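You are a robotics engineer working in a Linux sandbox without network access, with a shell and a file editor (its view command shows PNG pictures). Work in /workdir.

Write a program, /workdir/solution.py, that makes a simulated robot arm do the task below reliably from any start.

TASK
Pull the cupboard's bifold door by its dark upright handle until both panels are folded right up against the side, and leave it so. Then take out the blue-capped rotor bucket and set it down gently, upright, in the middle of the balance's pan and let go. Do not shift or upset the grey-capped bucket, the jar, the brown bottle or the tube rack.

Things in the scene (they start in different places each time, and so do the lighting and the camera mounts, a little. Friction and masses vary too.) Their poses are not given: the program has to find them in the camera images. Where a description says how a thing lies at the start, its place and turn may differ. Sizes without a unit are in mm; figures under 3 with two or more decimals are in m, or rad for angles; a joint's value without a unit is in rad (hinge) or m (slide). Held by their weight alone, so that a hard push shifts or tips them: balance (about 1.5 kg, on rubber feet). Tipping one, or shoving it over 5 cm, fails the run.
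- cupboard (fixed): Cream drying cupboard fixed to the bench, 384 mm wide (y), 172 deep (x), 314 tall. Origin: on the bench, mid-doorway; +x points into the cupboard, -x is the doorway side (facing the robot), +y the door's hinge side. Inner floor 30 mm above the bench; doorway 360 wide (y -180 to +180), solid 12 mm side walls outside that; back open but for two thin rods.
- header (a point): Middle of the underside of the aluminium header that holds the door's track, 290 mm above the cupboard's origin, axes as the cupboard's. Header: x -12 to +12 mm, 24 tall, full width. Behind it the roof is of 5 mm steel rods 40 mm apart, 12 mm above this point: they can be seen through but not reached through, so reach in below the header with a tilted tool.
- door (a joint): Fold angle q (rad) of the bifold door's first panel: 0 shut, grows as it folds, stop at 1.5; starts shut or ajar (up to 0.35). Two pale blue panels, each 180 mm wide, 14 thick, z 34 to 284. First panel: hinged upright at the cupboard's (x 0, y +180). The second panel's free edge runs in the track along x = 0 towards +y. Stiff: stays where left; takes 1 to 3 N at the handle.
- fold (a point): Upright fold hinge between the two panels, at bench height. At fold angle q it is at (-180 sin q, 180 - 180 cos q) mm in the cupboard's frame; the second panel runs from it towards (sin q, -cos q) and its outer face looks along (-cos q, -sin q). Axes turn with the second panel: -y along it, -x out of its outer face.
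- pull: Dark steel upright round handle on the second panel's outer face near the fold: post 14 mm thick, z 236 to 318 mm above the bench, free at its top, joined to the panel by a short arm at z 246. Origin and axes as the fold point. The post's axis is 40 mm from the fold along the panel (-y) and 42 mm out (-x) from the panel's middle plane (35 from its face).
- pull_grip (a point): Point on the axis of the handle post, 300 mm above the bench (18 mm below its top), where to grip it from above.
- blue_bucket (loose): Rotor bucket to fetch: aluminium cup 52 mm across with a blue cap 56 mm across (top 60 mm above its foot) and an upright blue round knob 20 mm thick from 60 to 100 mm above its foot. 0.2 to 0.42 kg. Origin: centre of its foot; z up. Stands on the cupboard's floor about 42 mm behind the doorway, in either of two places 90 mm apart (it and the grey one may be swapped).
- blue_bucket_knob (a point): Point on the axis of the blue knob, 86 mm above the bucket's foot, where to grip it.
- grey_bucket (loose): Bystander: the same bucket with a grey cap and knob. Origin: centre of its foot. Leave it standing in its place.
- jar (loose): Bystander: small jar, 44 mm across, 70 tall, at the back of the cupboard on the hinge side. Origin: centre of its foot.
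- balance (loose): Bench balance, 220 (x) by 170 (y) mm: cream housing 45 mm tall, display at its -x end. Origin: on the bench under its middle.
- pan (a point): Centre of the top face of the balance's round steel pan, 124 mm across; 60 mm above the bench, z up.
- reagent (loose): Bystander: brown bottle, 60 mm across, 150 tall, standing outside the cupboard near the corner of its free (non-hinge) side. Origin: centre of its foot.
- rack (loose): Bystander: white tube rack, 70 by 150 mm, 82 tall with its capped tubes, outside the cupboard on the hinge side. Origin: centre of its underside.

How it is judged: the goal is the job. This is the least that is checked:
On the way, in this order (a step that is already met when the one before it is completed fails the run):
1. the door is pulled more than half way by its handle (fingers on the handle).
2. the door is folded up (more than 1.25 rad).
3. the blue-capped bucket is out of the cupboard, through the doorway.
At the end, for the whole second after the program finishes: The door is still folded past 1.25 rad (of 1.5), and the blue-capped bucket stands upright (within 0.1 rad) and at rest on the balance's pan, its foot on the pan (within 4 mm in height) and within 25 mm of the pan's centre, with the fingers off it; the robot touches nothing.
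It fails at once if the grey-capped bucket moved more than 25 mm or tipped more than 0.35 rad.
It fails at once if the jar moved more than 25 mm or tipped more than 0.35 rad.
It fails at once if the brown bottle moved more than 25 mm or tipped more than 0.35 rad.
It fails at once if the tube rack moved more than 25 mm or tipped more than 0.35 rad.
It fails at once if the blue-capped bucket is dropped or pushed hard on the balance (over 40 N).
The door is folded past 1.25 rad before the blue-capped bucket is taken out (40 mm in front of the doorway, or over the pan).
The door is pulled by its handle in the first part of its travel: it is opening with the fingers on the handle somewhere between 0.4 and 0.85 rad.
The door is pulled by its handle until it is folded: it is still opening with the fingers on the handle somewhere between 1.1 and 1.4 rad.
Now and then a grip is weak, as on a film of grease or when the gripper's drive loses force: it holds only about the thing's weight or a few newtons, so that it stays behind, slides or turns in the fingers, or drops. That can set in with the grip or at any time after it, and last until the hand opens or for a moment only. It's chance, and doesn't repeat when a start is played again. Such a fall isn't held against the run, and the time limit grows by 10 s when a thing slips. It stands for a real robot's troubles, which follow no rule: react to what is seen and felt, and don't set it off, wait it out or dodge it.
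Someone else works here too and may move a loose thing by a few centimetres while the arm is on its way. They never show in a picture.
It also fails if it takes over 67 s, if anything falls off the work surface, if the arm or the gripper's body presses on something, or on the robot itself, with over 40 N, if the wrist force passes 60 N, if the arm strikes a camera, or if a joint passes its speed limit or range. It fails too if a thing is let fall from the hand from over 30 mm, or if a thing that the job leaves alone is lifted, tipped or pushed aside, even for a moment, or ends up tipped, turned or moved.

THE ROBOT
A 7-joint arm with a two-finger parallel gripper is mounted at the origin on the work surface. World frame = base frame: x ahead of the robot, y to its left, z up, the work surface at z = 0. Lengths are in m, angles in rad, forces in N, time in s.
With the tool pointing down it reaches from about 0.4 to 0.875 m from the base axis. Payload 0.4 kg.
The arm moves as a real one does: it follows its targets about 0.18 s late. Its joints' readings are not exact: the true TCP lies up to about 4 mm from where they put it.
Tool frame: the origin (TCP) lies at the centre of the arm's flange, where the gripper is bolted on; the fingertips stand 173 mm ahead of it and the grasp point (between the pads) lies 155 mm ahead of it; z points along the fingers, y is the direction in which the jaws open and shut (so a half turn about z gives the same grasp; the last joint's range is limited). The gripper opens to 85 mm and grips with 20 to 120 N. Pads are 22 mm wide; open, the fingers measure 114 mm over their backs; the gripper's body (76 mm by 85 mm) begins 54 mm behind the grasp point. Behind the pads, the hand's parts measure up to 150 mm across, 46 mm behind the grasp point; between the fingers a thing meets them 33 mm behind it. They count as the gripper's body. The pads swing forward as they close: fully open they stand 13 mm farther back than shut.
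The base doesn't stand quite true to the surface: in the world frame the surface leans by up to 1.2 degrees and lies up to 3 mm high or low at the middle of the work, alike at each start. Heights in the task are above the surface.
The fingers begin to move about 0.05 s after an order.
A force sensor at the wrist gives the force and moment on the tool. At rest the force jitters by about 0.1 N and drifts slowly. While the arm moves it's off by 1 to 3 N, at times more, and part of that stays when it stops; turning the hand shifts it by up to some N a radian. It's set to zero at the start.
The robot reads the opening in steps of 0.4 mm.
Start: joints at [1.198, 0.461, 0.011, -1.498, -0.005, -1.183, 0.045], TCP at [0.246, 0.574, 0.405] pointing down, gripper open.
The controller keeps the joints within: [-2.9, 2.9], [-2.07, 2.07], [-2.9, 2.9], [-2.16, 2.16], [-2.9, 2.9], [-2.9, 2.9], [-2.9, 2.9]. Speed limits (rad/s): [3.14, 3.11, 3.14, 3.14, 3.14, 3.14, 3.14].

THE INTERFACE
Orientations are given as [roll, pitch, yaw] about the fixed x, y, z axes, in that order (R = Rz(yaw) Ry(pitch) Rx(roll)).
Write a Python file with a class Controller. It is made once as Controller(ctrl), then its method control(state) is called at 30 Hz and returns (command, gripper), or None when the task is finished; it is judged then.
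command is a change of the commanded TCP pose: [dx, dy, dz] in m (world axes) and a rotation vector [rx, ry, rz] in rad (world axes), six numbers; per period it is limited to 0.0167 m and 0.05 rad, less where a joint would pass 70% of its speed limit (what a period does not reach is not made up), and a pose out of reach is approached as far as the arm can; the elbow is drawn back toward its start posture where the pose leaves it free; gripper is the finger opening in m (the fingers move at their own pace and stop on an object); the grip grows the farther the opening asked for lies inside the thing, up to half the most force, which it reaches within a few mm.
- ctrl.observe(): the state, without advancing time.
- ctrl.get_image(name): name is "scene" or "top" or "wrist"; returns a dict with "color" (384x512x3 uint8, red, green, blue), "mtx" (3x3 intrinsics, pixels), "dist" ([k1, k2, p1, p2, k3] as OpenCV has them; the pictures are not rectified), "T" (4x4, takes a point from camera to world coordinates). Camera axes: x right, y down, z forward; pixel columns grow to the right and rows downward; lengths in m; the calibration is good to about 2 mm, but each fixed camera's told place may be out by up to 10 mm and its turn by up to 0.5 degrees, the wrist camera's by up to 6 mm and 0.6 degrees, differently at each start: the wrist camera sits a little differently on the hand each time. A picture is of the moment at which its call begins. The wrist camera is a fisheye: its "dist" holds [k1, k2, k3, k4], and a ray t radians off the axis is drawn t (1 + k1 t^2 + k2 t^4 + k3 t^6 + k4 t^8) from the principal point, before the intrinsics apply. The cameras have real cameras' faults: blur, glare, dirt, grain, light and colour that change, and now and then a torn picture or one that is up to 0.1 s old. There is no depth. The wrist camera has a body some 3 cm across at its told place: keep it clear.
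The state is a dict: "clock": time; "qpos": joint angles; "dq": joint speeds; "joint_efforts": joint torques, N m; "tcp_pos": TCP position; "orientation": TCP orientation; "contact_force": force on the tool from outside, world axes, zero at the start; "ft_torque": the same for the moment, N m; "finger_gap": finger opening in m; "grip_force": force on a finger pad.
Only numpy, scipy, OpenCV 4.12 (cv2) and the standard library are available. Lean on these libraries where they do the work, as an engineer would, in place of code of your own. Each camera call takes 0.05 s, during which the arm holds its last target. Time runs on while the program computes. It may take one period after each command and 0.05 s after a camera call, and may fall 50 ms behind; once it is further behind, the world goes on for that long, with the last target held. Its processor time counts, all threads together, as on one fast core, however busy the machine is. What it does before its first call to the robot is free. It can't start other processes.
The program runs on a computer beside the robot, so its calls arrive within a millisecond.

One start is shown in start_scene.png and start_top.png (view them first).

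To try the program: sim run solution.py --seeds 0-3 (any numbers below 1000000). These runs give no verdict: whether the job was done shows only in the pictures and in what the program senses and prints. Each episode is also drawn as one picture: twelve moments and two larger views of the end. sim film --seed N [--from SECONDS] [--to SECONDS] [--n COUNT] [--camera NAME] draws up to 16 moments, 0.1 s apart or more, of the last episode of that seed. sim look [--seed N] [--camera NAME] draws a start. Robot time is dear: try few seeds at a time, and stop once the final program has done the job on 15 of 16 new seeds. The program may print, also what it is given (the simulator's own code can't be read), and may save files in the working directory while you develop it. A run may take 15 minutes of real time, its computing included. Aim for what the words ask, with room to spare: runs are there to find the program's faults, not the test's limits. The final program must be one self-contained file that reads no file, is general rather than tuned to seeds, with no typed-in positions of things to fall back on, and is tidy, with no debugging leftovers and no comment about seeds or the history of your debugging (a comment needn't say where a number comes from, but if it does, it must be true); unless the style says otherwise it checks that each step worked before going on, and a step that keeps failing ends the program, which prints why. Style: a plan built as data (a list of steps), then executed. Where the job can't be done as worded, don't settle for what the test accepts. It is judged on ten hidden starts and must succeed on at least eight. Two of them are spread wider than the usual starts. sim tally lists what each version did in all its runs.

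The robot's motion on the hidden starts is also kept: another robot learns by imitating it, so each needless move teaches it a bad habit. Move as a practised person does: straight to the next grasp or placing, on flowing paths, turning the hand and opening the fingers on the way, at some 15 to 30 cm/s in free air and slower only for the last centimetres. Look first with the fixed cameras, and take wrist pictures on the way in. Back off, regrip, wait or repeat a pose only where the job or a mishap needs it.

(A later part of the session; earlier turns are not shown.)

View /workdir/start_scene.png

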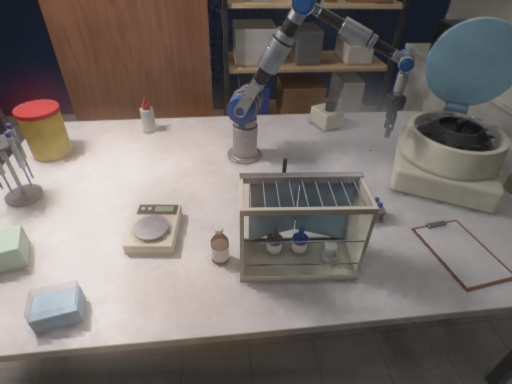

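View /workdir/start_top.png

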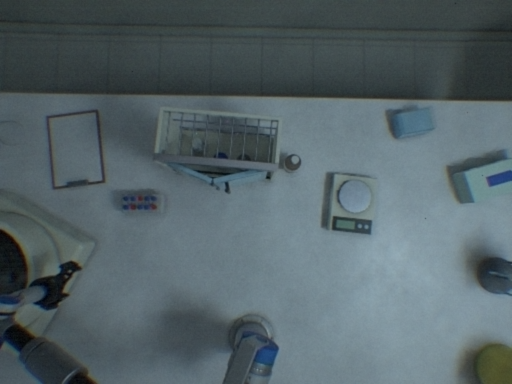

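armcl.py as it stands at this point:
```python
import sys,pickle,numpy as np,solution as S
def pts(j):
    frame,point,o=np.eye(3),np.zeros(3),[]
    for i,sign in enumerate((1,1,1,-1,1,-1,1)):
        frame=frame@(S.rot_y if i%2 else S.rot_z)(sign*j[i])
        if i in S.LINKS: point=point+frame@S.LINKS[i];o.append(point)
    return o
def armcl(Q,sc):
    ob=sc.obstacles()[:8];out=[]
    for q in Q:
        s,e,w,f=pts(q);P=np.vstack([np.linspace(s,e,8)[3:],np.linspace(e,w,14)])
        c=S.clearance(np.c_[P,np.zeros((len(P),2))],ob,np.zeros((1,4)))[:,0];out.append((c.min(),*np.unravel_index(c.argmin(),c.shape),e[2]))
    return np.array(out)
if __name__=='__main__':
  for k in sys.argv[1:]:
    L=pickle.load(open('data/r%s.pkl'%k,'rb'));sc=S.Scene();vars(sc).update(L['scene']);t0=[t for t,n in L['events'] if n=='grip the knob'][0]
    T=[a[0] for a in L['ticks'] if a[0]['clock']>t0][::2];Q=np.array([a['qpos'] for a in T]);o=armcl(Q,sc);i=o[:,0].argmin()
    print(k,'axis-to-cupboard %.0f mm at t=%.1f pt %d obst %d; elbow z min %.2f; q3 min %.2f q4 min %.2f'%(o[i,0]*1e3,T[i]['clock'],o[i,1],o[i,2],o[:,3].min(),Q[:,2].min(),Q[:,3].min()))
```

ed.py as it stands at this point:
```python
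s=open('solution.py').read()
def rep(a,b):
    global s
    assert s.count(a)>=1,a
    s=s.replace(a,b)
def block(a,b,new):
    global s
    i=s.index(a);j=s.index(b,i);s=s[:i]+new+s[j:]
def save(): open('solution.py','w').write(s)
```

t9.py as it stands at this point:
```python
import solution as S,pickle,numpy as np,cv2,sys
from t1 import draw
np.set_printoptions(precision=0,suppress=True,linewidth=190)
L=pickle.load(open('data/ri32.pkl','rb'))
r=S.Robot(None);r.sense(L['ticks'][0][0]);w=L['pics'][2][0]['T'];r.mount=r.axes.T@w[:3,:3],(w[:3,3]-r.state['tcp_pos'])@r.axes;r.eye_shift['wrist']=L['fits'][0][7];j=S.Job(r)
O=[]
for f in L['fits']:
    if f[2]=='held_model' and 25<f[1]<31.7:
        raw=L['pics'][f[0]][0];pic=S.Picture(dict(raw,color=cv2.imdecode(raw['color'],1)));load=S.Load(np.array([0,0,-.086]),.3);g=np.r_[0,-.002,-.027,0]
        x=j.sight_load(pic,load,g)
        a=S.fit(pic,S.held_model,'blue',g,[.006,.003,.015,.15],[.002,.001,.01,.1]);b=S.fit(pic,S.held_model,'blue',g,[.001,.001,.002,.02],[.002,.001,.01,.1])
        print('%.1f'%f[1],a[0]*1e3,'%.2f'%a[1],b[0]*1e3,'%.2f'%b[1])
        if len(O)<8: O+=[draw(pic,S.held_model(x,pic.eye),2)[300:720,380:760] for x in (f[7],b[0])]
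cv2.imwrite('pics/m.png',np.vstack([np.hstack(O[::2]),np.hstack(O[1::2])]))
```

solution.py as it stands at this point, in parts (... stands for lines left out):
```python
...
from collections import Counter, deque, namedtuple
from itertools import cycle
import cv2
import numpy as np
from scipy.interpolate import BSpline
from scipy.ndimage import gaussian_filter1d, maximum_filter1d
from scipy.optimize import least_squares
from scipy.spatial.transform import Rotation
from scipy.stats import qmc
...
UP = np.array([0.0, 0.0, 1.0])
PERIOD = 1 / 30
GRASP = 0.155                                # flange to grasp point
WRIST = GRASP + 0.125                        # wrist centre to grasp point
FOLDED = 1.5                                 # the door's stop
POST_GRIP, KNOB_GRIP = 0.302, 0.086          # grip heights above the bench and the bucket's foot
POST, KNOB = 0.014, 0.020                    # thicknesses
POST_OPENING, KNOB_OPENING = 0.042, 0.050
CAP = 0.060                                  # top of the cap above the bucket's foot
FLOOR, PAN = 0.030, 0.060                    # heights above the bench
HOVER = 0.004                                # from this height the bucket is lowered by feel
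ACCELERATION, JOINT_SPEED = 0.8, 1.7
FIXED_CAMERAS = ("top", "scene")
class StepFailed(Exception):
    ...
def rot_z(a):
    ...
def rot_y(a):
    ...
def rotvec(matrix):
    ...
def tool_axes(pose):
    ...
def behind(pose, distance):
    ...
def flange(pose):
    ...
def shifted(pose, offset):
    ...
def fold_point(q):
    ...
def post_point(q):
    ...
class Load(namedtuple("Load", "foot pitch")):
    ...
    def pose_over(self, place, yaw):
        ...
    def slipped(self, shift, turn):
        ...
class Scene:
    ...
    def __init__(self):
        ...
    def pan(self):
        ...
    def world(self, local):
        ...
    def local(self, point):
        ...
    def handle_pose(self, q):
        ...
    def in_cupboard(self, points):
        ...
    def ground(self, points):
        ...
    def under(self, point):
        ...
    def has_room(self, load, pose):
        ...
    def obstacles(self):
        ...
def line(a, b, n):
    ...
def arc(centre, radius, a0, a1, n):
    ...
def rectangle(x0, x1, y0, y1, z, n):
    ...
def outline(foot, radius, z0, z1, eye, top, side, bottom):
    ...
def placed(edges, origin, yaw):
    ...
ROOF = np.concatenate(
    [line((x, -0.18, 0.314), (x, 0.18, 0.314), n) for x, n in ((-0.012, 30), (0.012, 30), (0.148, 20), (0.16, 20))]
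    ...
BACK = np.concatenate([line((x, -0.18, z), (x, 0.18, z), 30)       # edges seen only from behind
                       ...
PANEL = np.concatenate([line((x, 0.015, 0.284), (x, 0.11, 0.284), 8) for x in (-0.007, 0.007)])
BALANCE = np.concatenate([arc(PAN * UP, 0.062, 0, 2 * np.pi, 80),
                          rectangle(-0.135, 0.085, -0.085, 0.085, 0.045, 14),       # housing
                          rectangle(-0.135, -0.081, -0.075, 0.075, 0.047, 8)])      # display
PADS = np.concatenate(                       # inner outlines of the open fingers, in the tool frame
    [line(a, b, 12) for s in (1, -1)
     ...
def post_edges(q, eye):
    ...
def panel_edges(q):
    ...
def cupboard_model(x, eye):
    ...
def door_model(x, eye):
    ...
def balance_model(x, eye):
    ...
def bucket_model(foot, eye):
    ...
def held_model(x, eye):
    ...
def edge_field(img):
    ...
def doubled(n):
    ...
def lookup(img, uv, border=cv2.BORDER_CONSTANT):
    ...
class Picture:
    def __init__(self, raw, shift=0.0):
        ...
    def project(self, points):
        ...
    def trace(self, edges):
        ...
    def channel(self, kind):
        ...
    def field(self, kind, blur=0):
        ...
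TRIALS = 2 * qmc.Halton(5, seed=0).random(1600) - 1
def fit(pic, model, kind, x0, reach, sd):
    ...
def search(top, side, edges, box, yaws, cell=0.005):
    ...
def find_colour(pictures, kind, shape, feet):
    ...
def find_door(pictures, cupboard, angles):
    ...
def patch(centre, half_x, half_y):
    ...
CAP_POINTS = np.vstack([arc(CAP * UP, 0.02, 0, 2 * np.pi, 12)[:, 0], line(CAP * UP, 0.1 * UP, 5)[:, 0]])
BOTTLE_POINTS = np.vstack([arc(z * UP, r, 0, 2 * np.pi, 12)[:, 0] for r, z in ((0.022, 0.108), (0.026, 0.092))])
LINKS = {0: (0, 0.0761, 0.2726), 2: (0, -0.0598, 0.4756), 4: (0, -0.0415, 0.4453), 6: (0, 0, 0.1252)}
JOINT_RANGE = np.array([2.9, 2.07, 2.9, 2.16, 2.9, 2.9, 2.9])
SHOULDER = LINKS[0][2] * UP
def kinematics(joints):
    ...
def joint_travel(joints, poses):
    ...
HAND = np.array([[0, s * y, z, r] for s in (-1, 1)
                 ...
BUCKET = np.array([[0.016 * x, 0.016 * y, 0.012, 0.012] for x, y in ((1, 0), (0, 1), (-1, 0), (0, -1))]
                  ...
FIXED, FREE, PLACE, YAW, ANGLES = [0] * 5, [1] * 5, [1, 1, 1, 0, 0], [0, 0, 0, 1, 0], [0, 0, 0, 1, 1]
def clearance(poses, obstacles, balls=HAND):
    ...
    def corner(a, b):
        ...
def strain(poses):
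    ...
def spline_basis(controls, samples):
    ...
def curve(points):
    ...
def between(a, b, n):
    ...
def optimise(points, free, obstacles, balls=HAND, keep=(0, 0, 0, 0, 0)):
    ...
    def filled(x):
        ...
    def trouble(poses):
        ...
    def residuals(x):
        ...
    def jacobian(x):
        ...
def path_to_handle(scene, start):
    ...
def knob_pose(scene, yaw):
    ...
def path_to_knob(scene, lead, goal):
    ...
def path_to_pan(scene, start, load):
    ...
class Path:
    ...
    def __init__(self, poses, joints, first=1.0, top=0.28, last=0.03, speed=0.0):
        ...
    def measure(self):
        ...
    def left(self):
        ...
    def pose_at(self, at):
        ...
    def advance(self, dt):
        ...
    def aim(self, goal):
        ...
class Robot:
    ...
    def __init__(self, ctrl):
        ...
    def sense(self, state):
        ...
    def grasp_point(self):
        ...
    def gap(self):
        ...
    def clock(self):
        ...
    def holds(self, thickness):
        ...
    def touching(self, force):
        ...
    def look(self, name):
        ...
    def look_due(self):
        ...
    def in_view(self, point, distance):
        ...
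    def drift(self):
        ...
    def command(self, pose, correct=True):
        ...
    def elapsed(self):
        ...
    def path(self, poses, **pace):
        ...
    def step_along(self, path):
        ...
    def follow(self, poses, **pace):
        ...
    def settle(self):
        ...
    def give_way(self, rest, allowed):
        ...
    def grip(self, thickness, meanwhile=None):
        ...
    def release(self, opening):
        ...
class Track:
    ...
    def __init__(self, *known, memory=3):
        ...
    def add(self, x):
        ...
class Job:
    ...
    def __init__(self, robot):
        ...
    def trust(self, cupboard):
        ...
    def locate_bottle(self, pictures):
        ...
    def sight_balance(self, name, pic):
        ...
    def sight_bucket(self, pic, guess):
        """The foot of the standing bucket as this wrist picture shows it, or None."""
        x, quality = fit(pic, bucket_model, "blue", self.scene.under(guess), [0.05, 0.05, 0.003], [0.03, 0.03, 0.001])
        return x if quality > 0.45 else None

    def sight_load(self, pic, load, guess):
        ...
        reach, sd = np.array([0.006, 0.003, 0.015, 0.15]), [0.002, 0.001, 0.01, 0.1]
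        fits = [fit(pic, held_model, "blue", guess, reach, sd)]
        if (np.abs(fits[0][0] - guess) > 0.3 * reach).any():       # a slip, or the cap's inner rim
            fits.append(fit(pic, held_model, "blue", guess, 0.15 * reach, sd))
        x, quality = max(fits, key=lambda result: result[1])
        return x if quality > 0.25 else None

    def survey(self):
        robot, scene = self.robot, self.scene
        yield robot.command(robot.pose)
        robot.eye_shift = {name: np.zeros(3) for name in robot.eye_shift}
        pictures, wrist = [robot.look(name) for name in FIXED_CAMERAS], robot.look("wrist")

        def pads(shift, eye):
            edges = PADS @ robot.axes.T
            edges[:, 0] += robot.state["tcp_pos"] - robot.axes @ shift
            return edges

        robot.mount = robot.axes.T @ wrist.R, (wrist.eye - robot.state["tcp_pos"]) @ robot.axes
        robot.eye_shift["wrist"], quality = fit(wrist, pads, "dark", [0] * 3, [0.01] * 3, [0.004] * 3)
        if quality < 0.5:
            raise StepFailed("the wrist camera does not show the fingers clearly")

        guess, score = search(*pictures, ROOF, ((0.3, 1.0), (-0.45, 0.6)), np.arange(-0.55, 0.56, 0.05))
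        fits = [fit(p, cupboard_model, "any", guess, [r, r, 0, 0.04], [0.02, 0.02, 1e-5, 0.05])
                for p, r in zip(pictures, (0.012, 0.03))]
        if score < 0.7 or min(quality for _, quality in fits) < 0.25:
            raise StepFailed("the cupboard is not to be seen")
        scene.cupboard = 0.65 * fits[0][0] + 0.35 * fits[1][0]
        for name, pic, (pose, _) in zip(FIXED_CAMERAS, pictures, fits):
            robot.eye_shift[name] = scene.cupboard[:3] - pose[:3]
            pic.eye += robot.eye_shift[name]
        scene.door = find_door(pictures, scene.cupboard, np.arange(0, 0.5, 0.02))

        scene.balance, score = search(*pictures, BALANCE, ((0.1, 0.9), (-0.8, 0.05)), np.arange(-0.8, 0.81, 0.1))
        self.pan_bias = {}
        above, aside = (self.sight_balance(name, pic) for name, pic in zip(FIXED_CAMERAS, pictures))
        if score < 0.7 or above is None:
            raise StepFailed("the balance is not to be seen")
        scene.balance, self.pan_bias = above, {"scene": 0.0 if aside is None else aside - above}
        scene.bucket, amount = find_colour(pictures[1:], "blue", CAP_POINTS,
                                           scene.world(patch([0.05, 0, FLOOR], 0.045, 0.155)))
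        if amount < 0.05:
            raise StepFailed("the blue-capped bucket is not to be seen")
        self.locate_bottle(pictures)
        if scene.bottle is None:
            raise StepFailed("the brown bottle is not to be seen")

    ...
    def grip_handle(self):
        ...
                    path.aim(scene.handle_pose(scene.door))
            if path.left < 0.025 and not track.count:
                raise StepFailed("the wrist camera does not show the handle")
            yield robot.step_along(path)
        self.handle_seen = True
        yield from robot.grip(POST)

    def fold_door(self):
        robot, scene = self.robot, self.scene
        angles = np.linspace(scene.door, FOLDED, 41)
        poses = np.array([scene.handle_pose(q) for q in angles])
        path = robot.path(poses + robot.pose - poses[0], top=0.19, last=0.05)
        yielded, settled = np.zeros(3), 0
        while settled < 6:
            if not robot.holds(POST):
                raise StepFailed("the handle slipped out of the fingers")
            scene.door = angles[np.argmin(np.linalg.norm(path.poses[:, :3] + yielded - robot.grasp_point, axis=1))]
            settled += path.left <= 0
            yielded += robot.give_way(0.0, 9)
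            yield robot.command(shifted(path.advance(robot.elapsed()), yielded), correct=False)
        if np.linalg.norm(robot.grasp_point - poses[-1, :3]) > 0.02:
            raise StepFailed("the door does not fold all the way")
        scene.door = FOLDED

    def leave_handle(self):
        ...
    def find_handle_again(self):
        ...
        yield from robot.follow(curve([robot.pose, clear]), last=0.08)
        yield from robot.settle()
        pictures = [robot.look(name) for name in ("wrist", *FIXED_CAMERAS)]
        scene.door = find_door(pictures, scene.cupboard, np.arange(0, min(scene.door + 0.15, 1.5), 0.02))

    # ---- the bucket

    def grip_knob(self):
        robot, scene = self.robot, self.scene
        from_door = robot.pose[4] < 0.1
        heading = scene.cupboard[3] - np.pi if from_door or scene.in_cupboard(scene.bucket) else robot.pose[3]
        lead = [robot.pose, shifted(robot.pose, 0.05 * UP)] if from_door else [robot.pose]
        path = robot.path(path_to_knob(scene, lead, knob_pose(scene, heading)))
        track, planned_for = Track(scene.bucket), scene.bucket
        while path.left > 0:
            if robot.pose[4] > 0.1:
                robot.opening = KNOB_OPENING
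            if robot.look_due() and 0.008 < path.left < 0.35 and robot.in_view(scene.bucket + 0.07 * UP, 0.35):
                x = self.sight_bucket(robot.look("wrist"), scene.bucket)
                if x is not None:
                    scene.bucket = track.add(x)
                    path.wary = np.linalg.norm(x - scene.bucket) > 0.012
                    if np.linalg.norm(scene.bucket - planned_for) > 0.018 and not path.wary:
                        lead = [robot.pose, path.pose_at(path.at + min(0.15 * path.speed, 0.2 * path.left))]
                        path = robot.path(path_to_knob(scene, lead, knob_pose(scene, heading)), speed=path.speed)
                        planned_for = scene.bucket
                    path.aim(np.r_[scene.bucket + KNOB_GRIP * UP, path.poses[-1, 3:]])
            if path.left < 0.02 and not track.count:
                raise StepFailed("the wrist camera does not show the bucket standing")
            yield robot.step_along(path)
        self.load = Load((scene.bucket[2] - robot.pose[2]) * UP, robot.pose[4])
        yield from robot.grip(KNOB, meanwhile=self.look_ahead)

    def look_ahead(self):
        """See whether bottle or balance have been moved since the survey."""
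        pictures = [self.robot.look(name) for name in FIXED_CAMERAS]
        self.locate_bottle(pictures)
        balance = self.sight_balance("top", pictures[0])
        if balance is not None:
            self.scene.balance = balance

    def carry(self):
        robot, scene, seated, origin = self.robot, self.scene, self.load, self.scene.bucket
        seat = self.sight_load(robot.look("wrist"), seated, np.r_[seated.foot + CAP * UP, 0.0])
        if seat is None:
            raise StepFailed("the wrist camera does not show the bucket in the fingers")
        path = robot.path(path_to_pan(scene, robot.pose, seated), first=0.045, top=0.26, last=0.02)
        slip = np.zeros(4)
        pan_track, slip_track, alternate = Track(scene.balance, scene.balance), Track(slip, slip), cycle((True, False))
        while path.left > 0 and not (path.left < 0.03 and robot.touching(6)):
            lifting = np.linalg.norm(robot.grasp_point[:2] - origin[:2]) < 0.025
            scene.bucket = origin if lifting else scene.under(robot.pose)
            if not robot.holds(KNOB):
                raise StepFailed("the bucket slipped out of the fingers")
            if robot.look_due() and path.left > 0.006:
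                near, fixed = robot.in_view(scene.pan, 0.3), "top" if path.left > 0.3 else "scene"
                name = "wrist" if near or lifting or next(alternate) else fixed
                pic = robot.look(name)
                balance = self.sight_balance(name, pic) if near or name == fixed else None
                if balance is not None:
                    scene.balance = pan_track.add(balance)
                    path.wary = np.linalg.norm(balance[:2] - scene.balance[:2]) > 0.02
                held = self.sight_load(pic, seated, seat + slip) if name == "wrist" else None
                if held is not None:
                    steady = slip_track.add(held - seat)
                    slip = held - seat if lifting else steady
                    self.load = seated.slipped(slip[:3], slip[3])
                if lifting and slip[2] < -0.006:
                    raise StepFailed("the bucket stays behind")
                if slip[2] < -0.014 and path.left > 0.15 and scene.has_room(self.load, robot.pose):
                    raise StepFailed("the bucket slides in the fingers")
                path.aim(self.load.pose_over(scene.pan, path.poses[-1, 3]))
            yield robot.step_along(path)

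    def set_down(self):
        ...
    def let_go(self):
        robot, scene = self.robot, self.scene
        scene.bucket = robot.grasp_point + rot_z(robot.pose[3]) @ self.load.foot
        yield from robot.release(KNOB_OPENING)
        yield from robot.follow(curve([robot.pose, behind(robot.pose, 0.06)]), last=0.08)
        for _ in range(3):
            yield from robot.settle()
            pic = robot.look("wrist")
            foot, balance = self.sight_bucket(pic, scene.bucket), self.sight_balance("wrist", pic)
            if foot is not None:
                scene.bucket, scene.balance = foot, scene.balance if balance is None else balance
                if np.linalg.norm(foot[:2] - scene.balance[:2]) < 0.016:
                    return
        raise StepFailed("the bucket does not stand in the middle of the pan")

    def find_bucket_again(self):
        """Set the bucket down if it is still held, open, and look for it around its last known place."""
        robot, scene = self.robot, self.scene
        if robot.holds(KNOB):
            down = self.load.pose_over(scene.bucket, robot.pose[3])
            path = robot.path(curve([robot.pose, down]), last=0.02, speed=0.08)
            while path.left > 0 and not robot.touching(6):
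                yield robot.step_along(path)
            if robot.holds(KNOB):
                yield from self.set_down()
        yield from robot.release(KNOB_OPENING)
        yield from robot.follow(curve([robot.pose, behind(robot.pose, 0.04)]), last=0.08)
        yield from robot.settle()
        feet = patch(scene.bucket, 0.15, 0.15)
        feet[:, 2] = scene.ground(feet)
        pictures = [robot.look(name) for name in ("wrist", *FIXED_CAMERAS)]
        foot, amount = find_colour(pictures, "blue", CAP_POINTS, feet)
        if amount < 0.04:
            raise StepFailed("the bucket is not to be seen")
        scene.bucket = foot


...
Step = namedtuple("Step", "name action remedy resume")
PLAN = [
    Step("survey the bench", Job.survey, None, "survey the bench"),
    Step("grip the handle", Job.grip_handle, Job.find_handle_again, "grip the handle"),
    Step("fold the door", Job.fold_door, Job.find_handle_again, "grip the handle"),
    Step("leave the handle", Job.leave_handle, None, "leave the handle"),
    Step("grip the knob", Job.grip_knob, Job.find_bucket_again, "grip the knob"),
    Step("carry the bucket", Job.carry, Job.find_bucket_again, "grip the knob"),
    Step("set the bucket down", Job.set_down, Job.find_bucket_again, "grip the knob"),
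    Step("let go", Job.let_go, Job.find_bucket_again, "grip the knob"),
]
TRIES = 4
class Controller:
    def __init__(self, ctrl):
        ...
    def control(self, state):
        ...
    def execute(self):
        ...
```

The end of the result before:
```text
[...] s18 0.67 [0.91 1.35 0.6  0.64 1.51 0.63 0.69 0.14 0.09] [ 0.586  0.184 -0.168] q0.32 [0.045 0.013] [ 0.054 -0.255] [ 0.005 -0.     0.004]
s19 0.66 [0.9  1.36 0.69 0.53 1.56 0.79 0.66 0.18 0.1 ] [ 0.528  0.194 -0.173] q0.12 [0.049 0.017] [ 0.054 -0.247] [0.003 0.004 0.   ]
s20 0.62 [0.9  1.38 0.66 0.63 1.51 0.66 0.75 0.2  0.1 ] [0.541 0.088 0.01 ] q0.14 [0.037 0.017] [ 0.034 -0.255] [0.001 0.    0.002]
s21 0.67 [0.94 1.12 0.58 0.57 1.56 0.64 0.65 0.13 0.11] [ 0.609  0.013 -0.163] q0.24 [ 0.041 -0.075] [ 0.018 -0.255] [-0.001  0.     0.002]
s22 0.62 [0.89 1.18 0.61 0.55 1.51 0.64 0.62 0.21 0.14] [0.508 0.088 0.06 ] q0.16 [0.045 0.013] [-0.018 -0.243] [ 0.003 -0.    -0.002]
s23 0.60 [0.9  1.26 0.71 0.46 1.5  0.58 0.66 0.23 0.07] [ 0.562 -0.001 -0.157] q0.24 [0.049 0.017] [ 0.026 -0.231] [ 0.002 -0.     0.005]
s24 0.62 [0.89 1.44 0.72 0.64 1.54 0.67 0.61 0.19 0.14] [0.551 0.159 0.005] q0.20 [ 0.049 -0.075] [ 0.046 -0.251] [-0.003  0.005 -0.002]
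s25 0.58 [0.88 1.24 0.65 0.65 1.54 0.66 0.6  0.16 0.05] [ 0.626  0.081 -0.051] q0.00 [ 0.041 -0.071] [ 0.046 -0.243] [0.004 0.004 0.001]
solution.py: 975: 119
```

```bash
cd /workdir && cat > k2.py <<'E'
import sys,time,cv2,numpy as np,kin,solution as S
from solution import *
from armcl import armcl
np.set_printoptions(precision=2,suppress=True,linewidth=200)
def run(poses,q,stop=1.,**k):
    P=Path(poses,q,**k);prev=poses[0];err=0;log=[];tot=P.left
    while P.left>tot*(1-stop):
        p=P.advance(PERIOD);f,Rm,_=kin.fk(q);R0=tool_axes(prev)
        c=np.r_[flange(p)-flange(prev)+.07*(flange(prev)-f),cv2.Rodrigues(tool_axes(p)@R0.T)[0].ravel()+.07*cv2.Rodrigues(R0@Rm.T)[0].ravel()]
        q=kin.step(q,c,W=np.array([0,0,.019,.06,.03,.09,0]),lam=.012);prev=p
        f,Rm,_=kin.fk(q);e=np.linalg.norm(f+Rm[:,2]*GRASP-p[:3]);err=max(err,e);log.append(q)
    return q,p,err*1e3,e*1e3,len(log)/30,np.array(log)
rng=np.random.default_rng(int(sys.argv[1]));ST=[];n=0;bad=0;dn=db=0
while n<int(sys.argv[2]):
    c=np.array([rng.uniform(.45,.72),rng.uniform(-.14,.25),rng.uniform(-.3,.3)]);b=np.array([rng.uniform(.3,.64),rng.uniform(-.56,-.22),rng.uniform(-.5,.5)])
    sc=Scene();sc.cupboard=np.r_[c[:2],0,c[2]];sc.door=rng.uniform(0,.35);sc.balance=np.r_[b[:2],0,b[2]]
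    sc.bucket=sc.world(np.array([.042,rng.choice([.015,-.075]),.03])+(n%4==0)*np.r_[rng.uniform(-.02,.02,2),0]);sc.bottle=sc.world(np.array([rng.uniform(-.04,.08),rng.uniform(-.265,-.228),0]))
    ob=sc.obstacles();pr=np.array([np.r_[sc.bottle[:2],.02,0,0]]+[np.r_[sc.world(np.array([x,y,.02])),0,0] for x in(-.1,-.012,.07,.16) for y in(-.192,-.1,0)])
    if np.hypot(*c[:2])<.48 or sc.local(sc.balance)[1]>-.2 or sc.local(sc.balance)[0]>.12 or clearance(pr,ob[8:9],np.zeros((1,4))).min()<.04: continue
    n+=1;q=kin.Q0.copy();f,Rm,_=kin.fk(q);s=np.r_[f+Rm[:,2]*GRASP,1.166,0];stage='handle'
    try:
        q,s,*e0=run(path_to_handle(sc,s),q);q,s,*ed=run(np.array([sc.handle_pose(a) for a in np.linspace(sc.door,FOLDED,41)]),q,top=.19,last=.05);sc.door=FOLDED;stage='knob'
        g=knob_pose(sc,c[2]-np.pi);p=path_to_knob(sc,[s,shifted(s,.05*UP)],g);q,s,*e1=run(p,q);ob=sc.obstacles();c1=clearance(p[25:],ob).min((0,1));qg=q;stage='pan'
        ld=Load(-KNOB_GRIP*UP,g[4]);p2=path_to_pan(sc,s,ld);q,s,*e2=run(p2,q,first=.045,top=.26,last=.02);c2=clearance(p2[20:-30],ob).min((0,1))
        fa=armcl(np.vstack([e1[3],e2[3]])[::4],sc)[:,0].min()*1e3
        ST.append([ed[0],g[4],e1[0],e1[1],e1[2],c1.min()*1e3,e2[0],e2[1],e2[2],c2.min()*1e3,g[4]-p2[:,4].min(),fa])
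        if max(ed[0],e1[0],e2[0])>10 or max(e1[1],e2[1])>3 or min(c1.min(),c2.min())<.005: print(n,c,b,np.array(ST[-1]),c1.argmin(),c2.argmin())
        stage='drop';q,s,*_=run(p2,qg,stop=rng.uniform(.2,.85));sc.bucket=sc.under(s)
        if np.ptp(sc.ground(arc(sc.bucket,.015,0,6.28,8)[:,0]))==0:
            dn+=1;q,s,*_=run(curve([s,behind(s,.04)]),q);g=knob_pose(sc,c[2]-np.pi if sc.in_cupboard(sc.bucket) else s[3]);p=path_to_knob(sc,[s],g);q,s,*e3=run(p,q)
            p2=path_to_pan(sc,s,Load(-KNOB_GRIP*UP,g[4]));q,s,*e4=run(p2,q)
            if max(e3[1],e4[1])>4: db+=1;print('  drop',n,sc.bucket,g[3:],np.array(e3[:3]+e4[:3]))
    except StepFailed as e: bad+=stage!='drop';db+=stage=='drop';print(n,c,b,stage,e,sc.local(sc.bucket),sc.local(sc.bottle))
print('bad',bad,'drops',dn,db,'edoor pitch ein eend tin clin eout eend tout clout tilt arm');print(np.percentile(ST,[0,10,50,90,100],axis=0))
E
OMP_NUM_THREADS=1 OPENBLAS_NUM_THREADS=1 timeout 1500 python3 k2.py 1 150
```

```text
  drop 5 [0.37 0.03 0.  ] [-3.27  0.3 ] [31.02 31.02  2.03 31.06  0.07  2.9 ]
89 [ 0.49  0.2  -0.1 ] [ 0.52 -0.38  0.5 ] [  0.     0.7    5.65   3.16   3.9   10.4    2.94   0.     4.03  13.23   0.35 115.74] 0 0
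107 [ 0.51  0.18 -0.23] [ 0.47 -0.38 -0.49] [  0.     0.65   4.1    4.1    3.73  11.88   3.75   0.     3.97  14.91   0.22 110.71] 0 0
bad 0 drops 135 1 edoor pitch ein eend tin clin eout eend tout clout tilt arm
[[  0.     0.55   0.     0.     3.73   7.4    0.     0.     2.67   9.38   0.   100.6 ]
 [  0.     0.62   0.     0.     3.77  14.47   0.     0.     3.03  17.88   0.   109.82]
 [  0.01   0.65   0.01   0.     3.87  14.89   0.     0.     3.47  28.35   0.01 115.05]
 [  0.01   0.7    0.01   0.     3.97  15.05   0.01   0.01   4.21  30.95   0.04 118.68]
 [  0.01   0.73   5.65   4.1    4.13  15.24   3.75   0.01   4.87  32.63   0.35 121.05]]
```

```bash
cd /workdir && cat > e11.py <<'E'
from ed import *
rep('''        slip = np.zeros(4)
        pan_track, slip_track, alternate = Track(scene.balance, scene.balance), Track(slip, slip), cycle((True, False))
''','''        slip, alternate = np.zeros(4), cycle((True, False))
        pan_track, slip_track = Track(scene.balance, scene.balance), Track(slip, slip)
''')
rep('''        x, quality = fit(pic, bucket_model, "blue", self.scene.under(guess), [0.05, 0.05, 0.003], [0.03, 0.03, 0.001])
''','''        foot = self.scene.under(guess)
        x, quality = fit(pic, bucket_model, "blue", foot, [0.05, 0.05, 0.003], [0.03, 0.03, 0.001])
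''')
rep("while path.left > 0 and not robot.touching(6):","while path.left > 0 and robot.holds(KNOB) and not robot.touching(6):")
rep('''                if np.linalg.norm(foot[:2] - scene.balance[:2]) < 0.016:
                    return
''','''                offset = np.linalg.norm(foot[:2] - scene.balance[:2])
                if offset < 0.016:
                    print(f"The bucket stands {1000 * offset:.0f} mm from the middle of the pan.")
                    return
''')
rep('''    def carry(self):
''','''    def carry(self):
        """Take the bucket to just over the pan, watching the balance and the bucket's seat in the fingers."""
''')
rep('''    def survey(self):
''','''    def survey(self):
        """Place the wrist camera by the fingers, and find the things with the fixed cameras."""
''')
rep('''    def fold_door(self):
''','''    def fold_door(self):
        """Lead the handle along its arc, giving way wherever the door's linkage resists."""
''')
rep('''    def grip_knob(self):
''','''    def grip_knob(self):
        """Reach in with a tilted tool, steering by the wrist camera, and plan anew if the bucket has moved."""
''')
save()
E
python3 e11.py; python3 -m pyflakes solution.py; awk 'length>118' solution.py; sim run solution.py --seeds 100-103
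```

```text
seed 100: ran (17.37 s, 0.39 s of it while the program computed)
  peaks (forces smoothed over 0.04 s; joint_speed as a share of its limit): {'wrist_N': 20.46, 'joint_speed': 0.39}
  printed:
    The bucket stands 2 mm from the middle of the pan.
seed 101: ran (17.74 s, 0.38 s of it while the program computed)
  peaks (forces smoothed over 0.04 s; joint_speed as a share of its limit): {'wrist_N': 17.43, 'joint_speed': 0.42}
  printed:
    The bucket stands 2 mm from the middle of the pan.
seed 102: ran (17.39 s, 0.44 s of it while the program computed)
  peaks (forces smoothed over 0.04 s; joint_speed as a share of its limit): {'wrist_N': 19.34, 'joint_speed': 0.39}; upsets: ['balance was moved 26 mm at 13.0 s']
  printed:
    The bucket stands 2 mm from the middle of the pan.
seed 103: ran (17.66 s, 0.34 s of it while the program computed)
  peaks (forces smoothed over 0.04 s; joint_speed as a share of its limit): {'wrist_N': 22.28, 'joint_speed': 0.43}; upsets: ['balance was moved 18 mm at 13.5 s']
  printed:
    The bucket stands 1 mm from the middle of the pan.
seed 100 drawn, picture: /workdir/pics/film_34_100.png
seed 101 drawn, picture: /workdir/pics/film_34_101.png
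seed 102 drawn, picture: /workdir/pics/film_34_102.png
seed 103 drawn, picture: /workdir/pics/film_34_103.png
4 run
```

```bash
cd /workdir && cat > ends.py <<'E'
import sys,glob,cv2,numpy as np
O=[]
for k in sys.argv[1:]:
    f=sorted(glob.glob('pics/film_*_%s.png'%k),key=lambda s:int(s.split('_')[1]))[-1];I=cv2.imread(f)
    J=np.hstack([I[675:,100:520],I[735:1065,690:1130].repeat(1,0).copy() if 0 else cv2.resize(I[735:1065,690:1130],(600,450))]);cv2.putText(J,k,(10,40),0,1,(0,0,255),2);O.append(J)
if len(O)%2:O.append(O[0]*0)
cv2.imwrite('pics/m.png',np.vstack([np.hstack(O[i:i+2]) for i in range(0,len(O),2)]))
E
python3 ends.py 100 101 102 103
```

View /workdir/pics/m.png

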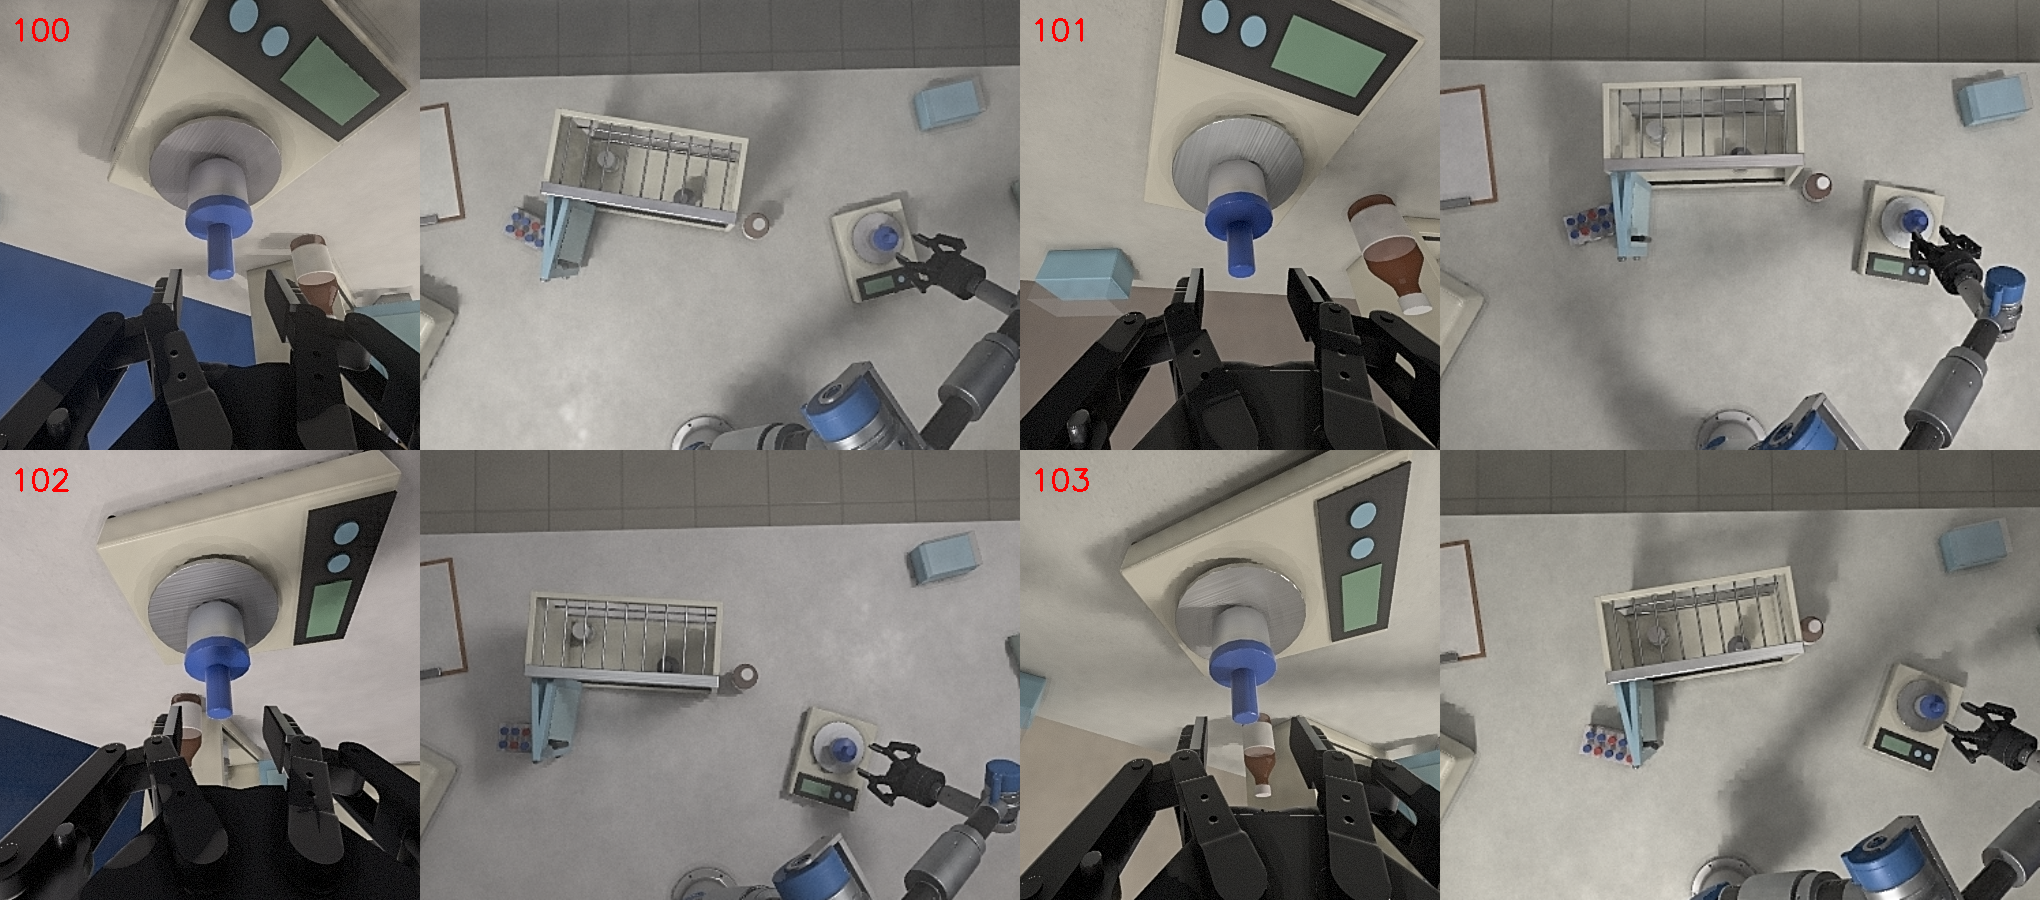

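```bash
cd /workdir && sim run solution.py --seeds 104-107 | grep -v "drawn\|printed:"; python3 ends.py 104 105 106 107
```

View /workdir/pics/m.png

```text
seed 104: ran (16.79 s, 0.41 s of it while the program computed)
  peaks (forces smoothed over 0.04 s; joint_speed as a share of its limit): {'wrist_N': 16.01, 'joint_speed': 0.38}
    The bucket stands 2 mm from the middle of the pan.
seed 105: ran (17.38 s, 0.45 s of it while the program computed)
  peaks (forces smoothed over 0.04 s; joint_speed as a share of its limit): {'wrist_N': 18.62, 'joint_speed': 0.38}; upsets: ['balance was moved 29 mm at 13.6 s']
    The bucket stands 3 mm from the middle of the pan.
seed 106: ran (17.13 s, 0.27 s of it while the program computed)
  peaks (forces smoothed over 0.04 s; joint_speed as a share of its limit): {'wrist_N': 19.48, 'joint_speed': 0.42}
    The bucket stands 1 mm from the middle of the pan.
seed 107: ran (17.66 s, 0.53 s of it while the program computed)
  peaks (forces smoothed over 0.04 s; joint_speed as a share of its limit): {'wrist_N': 18.68, 'joint_speed': 0.38}
    The bucket stands 2 mm from the middle of the pan.
4 run
```

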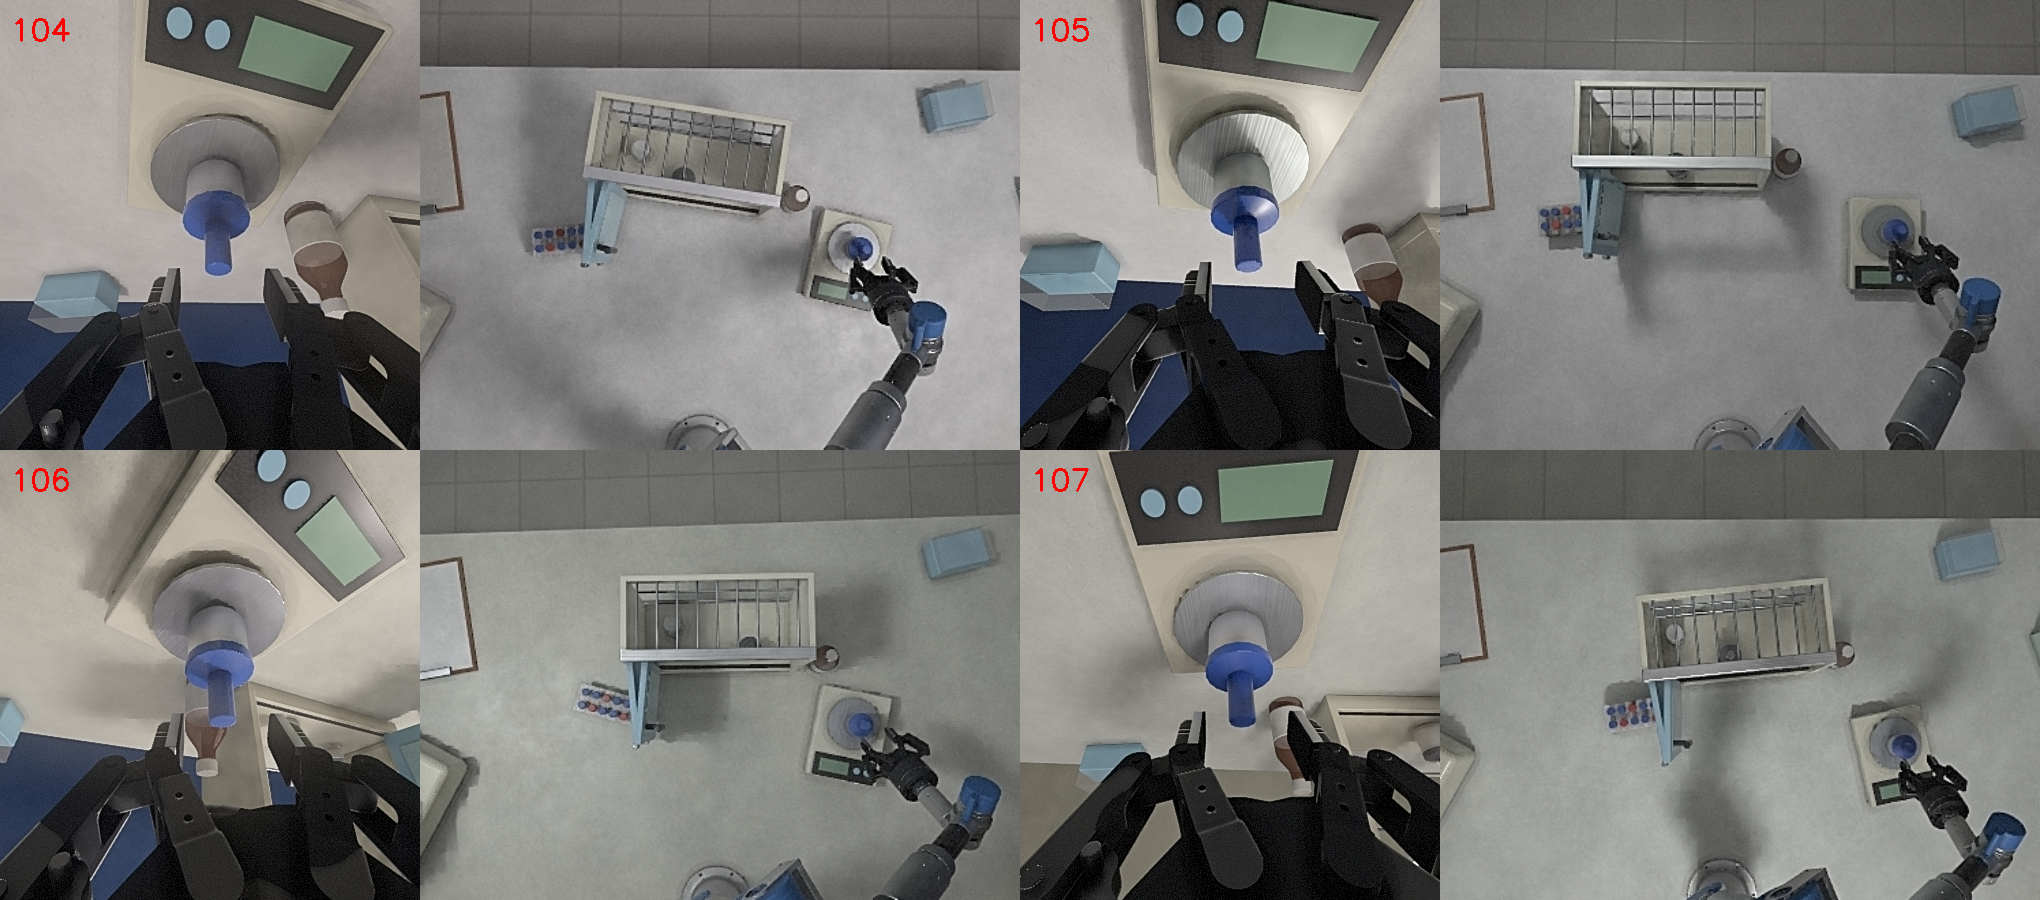

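```bash
cd /workdir && sim run solution.py --seeds 108-111 | grep -v "drawn\|printed:"; python3 ends.py 108 109 110 111
```

View /workdir/pics/m.png

```text
seed 108: ran (20.42 s, 0.31 s of it while the program computed)
  peaks (forces smoothed over 0.04 s; joint_speed as a share of its limit): {'wrist_N': 15.61, 'joint_speed': 0.38}; upsets: ['balance was moved 27 mm at 16.2 s']
    Could not carry the bucket: the bucket stays behind. Trying again.
    The bucket stands 4 mm from the middle of the pan.
seed 109: ran (17.77 s, 0.55 s of it while the program computed)
  peaks (forces smoothed over 0.04 s; joint_speed as a share of its limit): {'wrist_N': 19.37, 'joint_speed': 0.4}
    The bucket stands 1 mm from the middle of the pan.
seed 110: ran (17.42 s, 0.41 s of it while the program computed)
  peaks (forces smoothed over 0.04 s; joint_speed as a share of its limit): {'wrist_N': 19.01, 'joint_speed': 0.38}
    The bucket stands 2 mm from the middle of the pan.
seed 111: ran (18.03 s, 0.35 s of it while the program computed)
  peaks (forces smoothed over 0.04 s; joint_speed as a share of its limit): {'wrist_N': 15.57, 'joint_speed': 0.43}
    The bucket stands 6 mm from the middle of the pan.
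4 run
```

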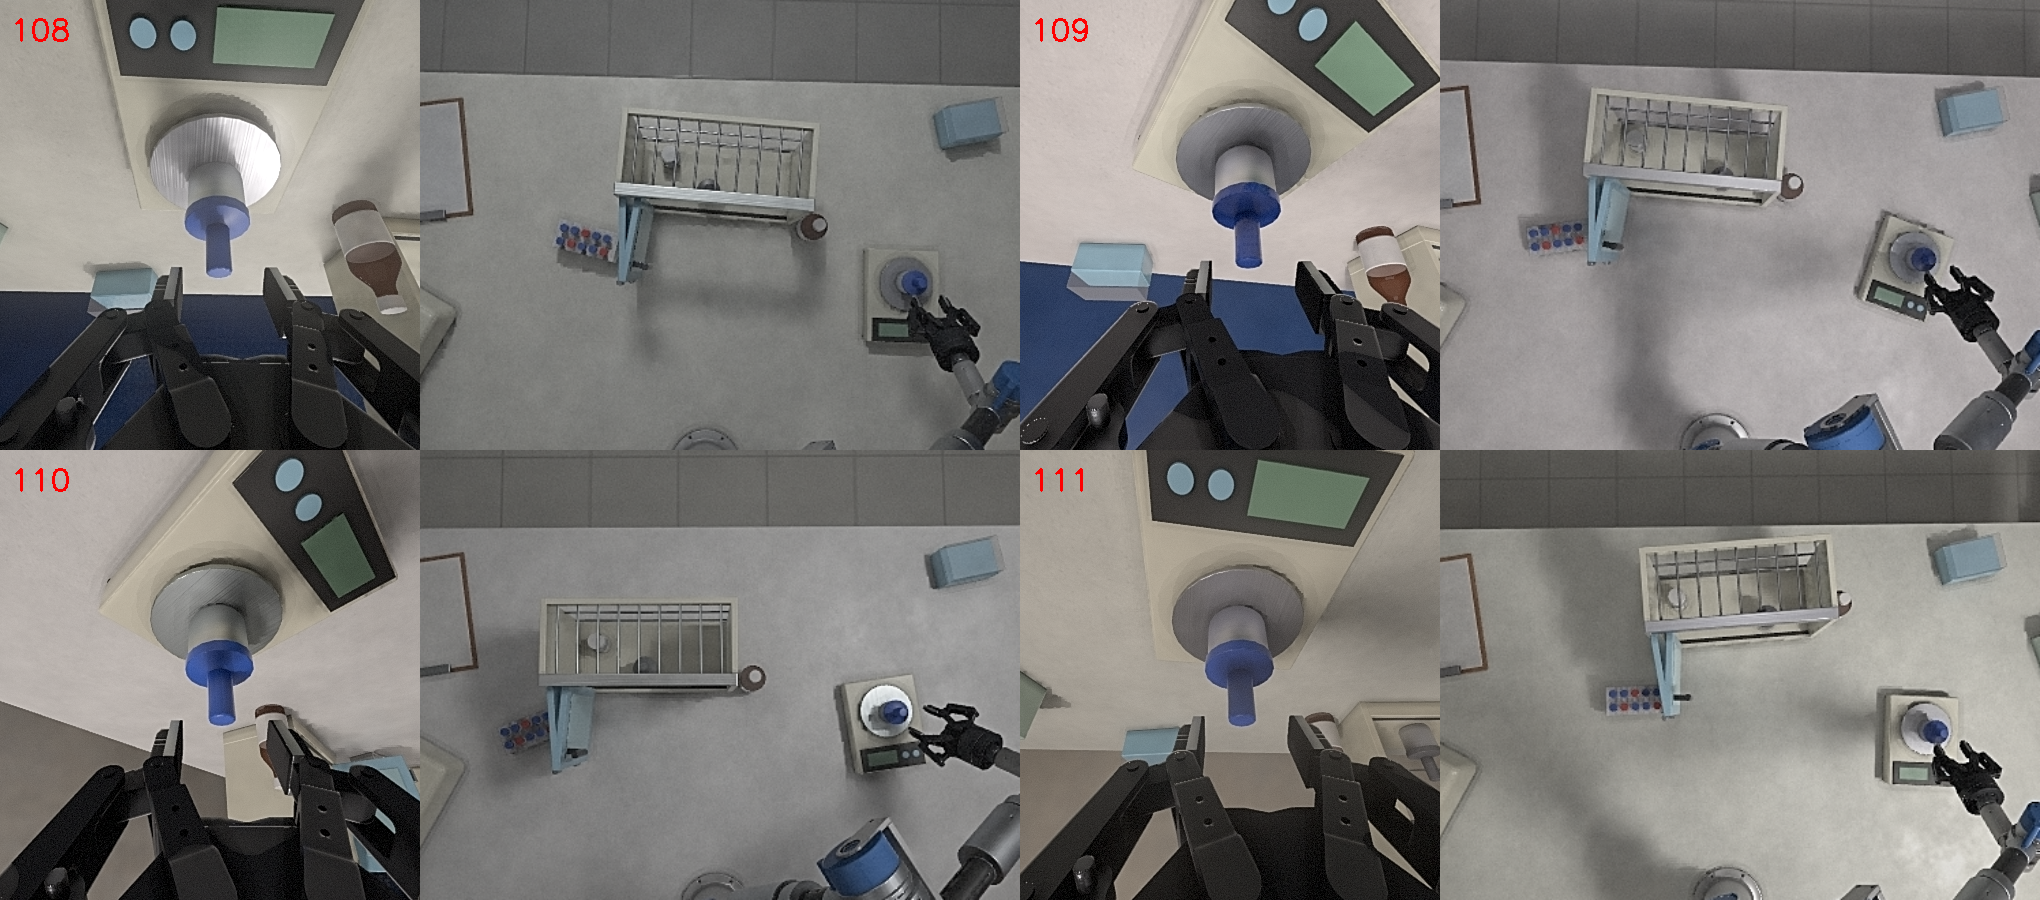

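```bash
cd /workdir && sim film --seed 108 --from 10.6 --to 13.6 --n 16 --camera wrist; sim tally | tail -3
```

```text
picture: /workdir/pics/part_1_108.png
version 8, inject.py: 1 runs, on seeds 31; peak wrist force 22 N, highest fall 0 mm, largest shift of a thing to be left alone 0 mm
version 9, inject.py: 1 runs, on seeds 32; peak wrist force 22 N, highest fall 0 mm, largest shift of a thing to be left alone 0 mm
version 10, solution.py as it stands: 12 runs, on seeds 100-111; peak wrist force 22 N, highest fall 0 mm, largest shift of a thing to be left alone 3 mm
```

View /workdir/pics/part_1_108.png

```bash
cd /workdir && sim --help; sim tally --help; sim run --help
```

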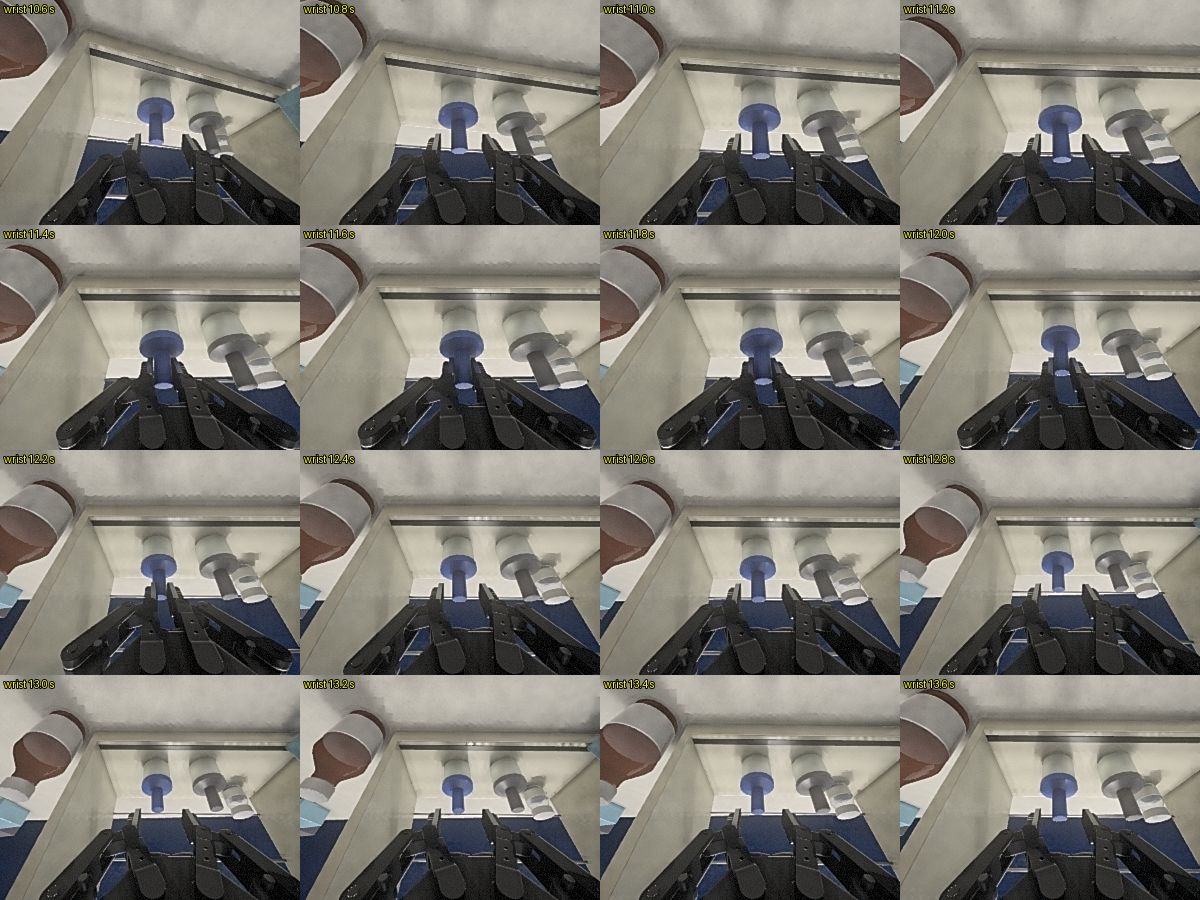

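```text
usage: sim [-h] {run,look,film,tally} ...

positional arguments:
  {run,look,film,tally}

options:
  -h, --help            show this help message and exit
usage: sim tally [-h] [program]

positional arguments:
  program

options:
  -h, --help  show this help message and exit
usage: sim run [-h] [--seeds SEEDS] [--film] program

positional arguments:
  program

options:
  -h, --help     show this help message and exit
  --seeds SEEDS
  --film
```

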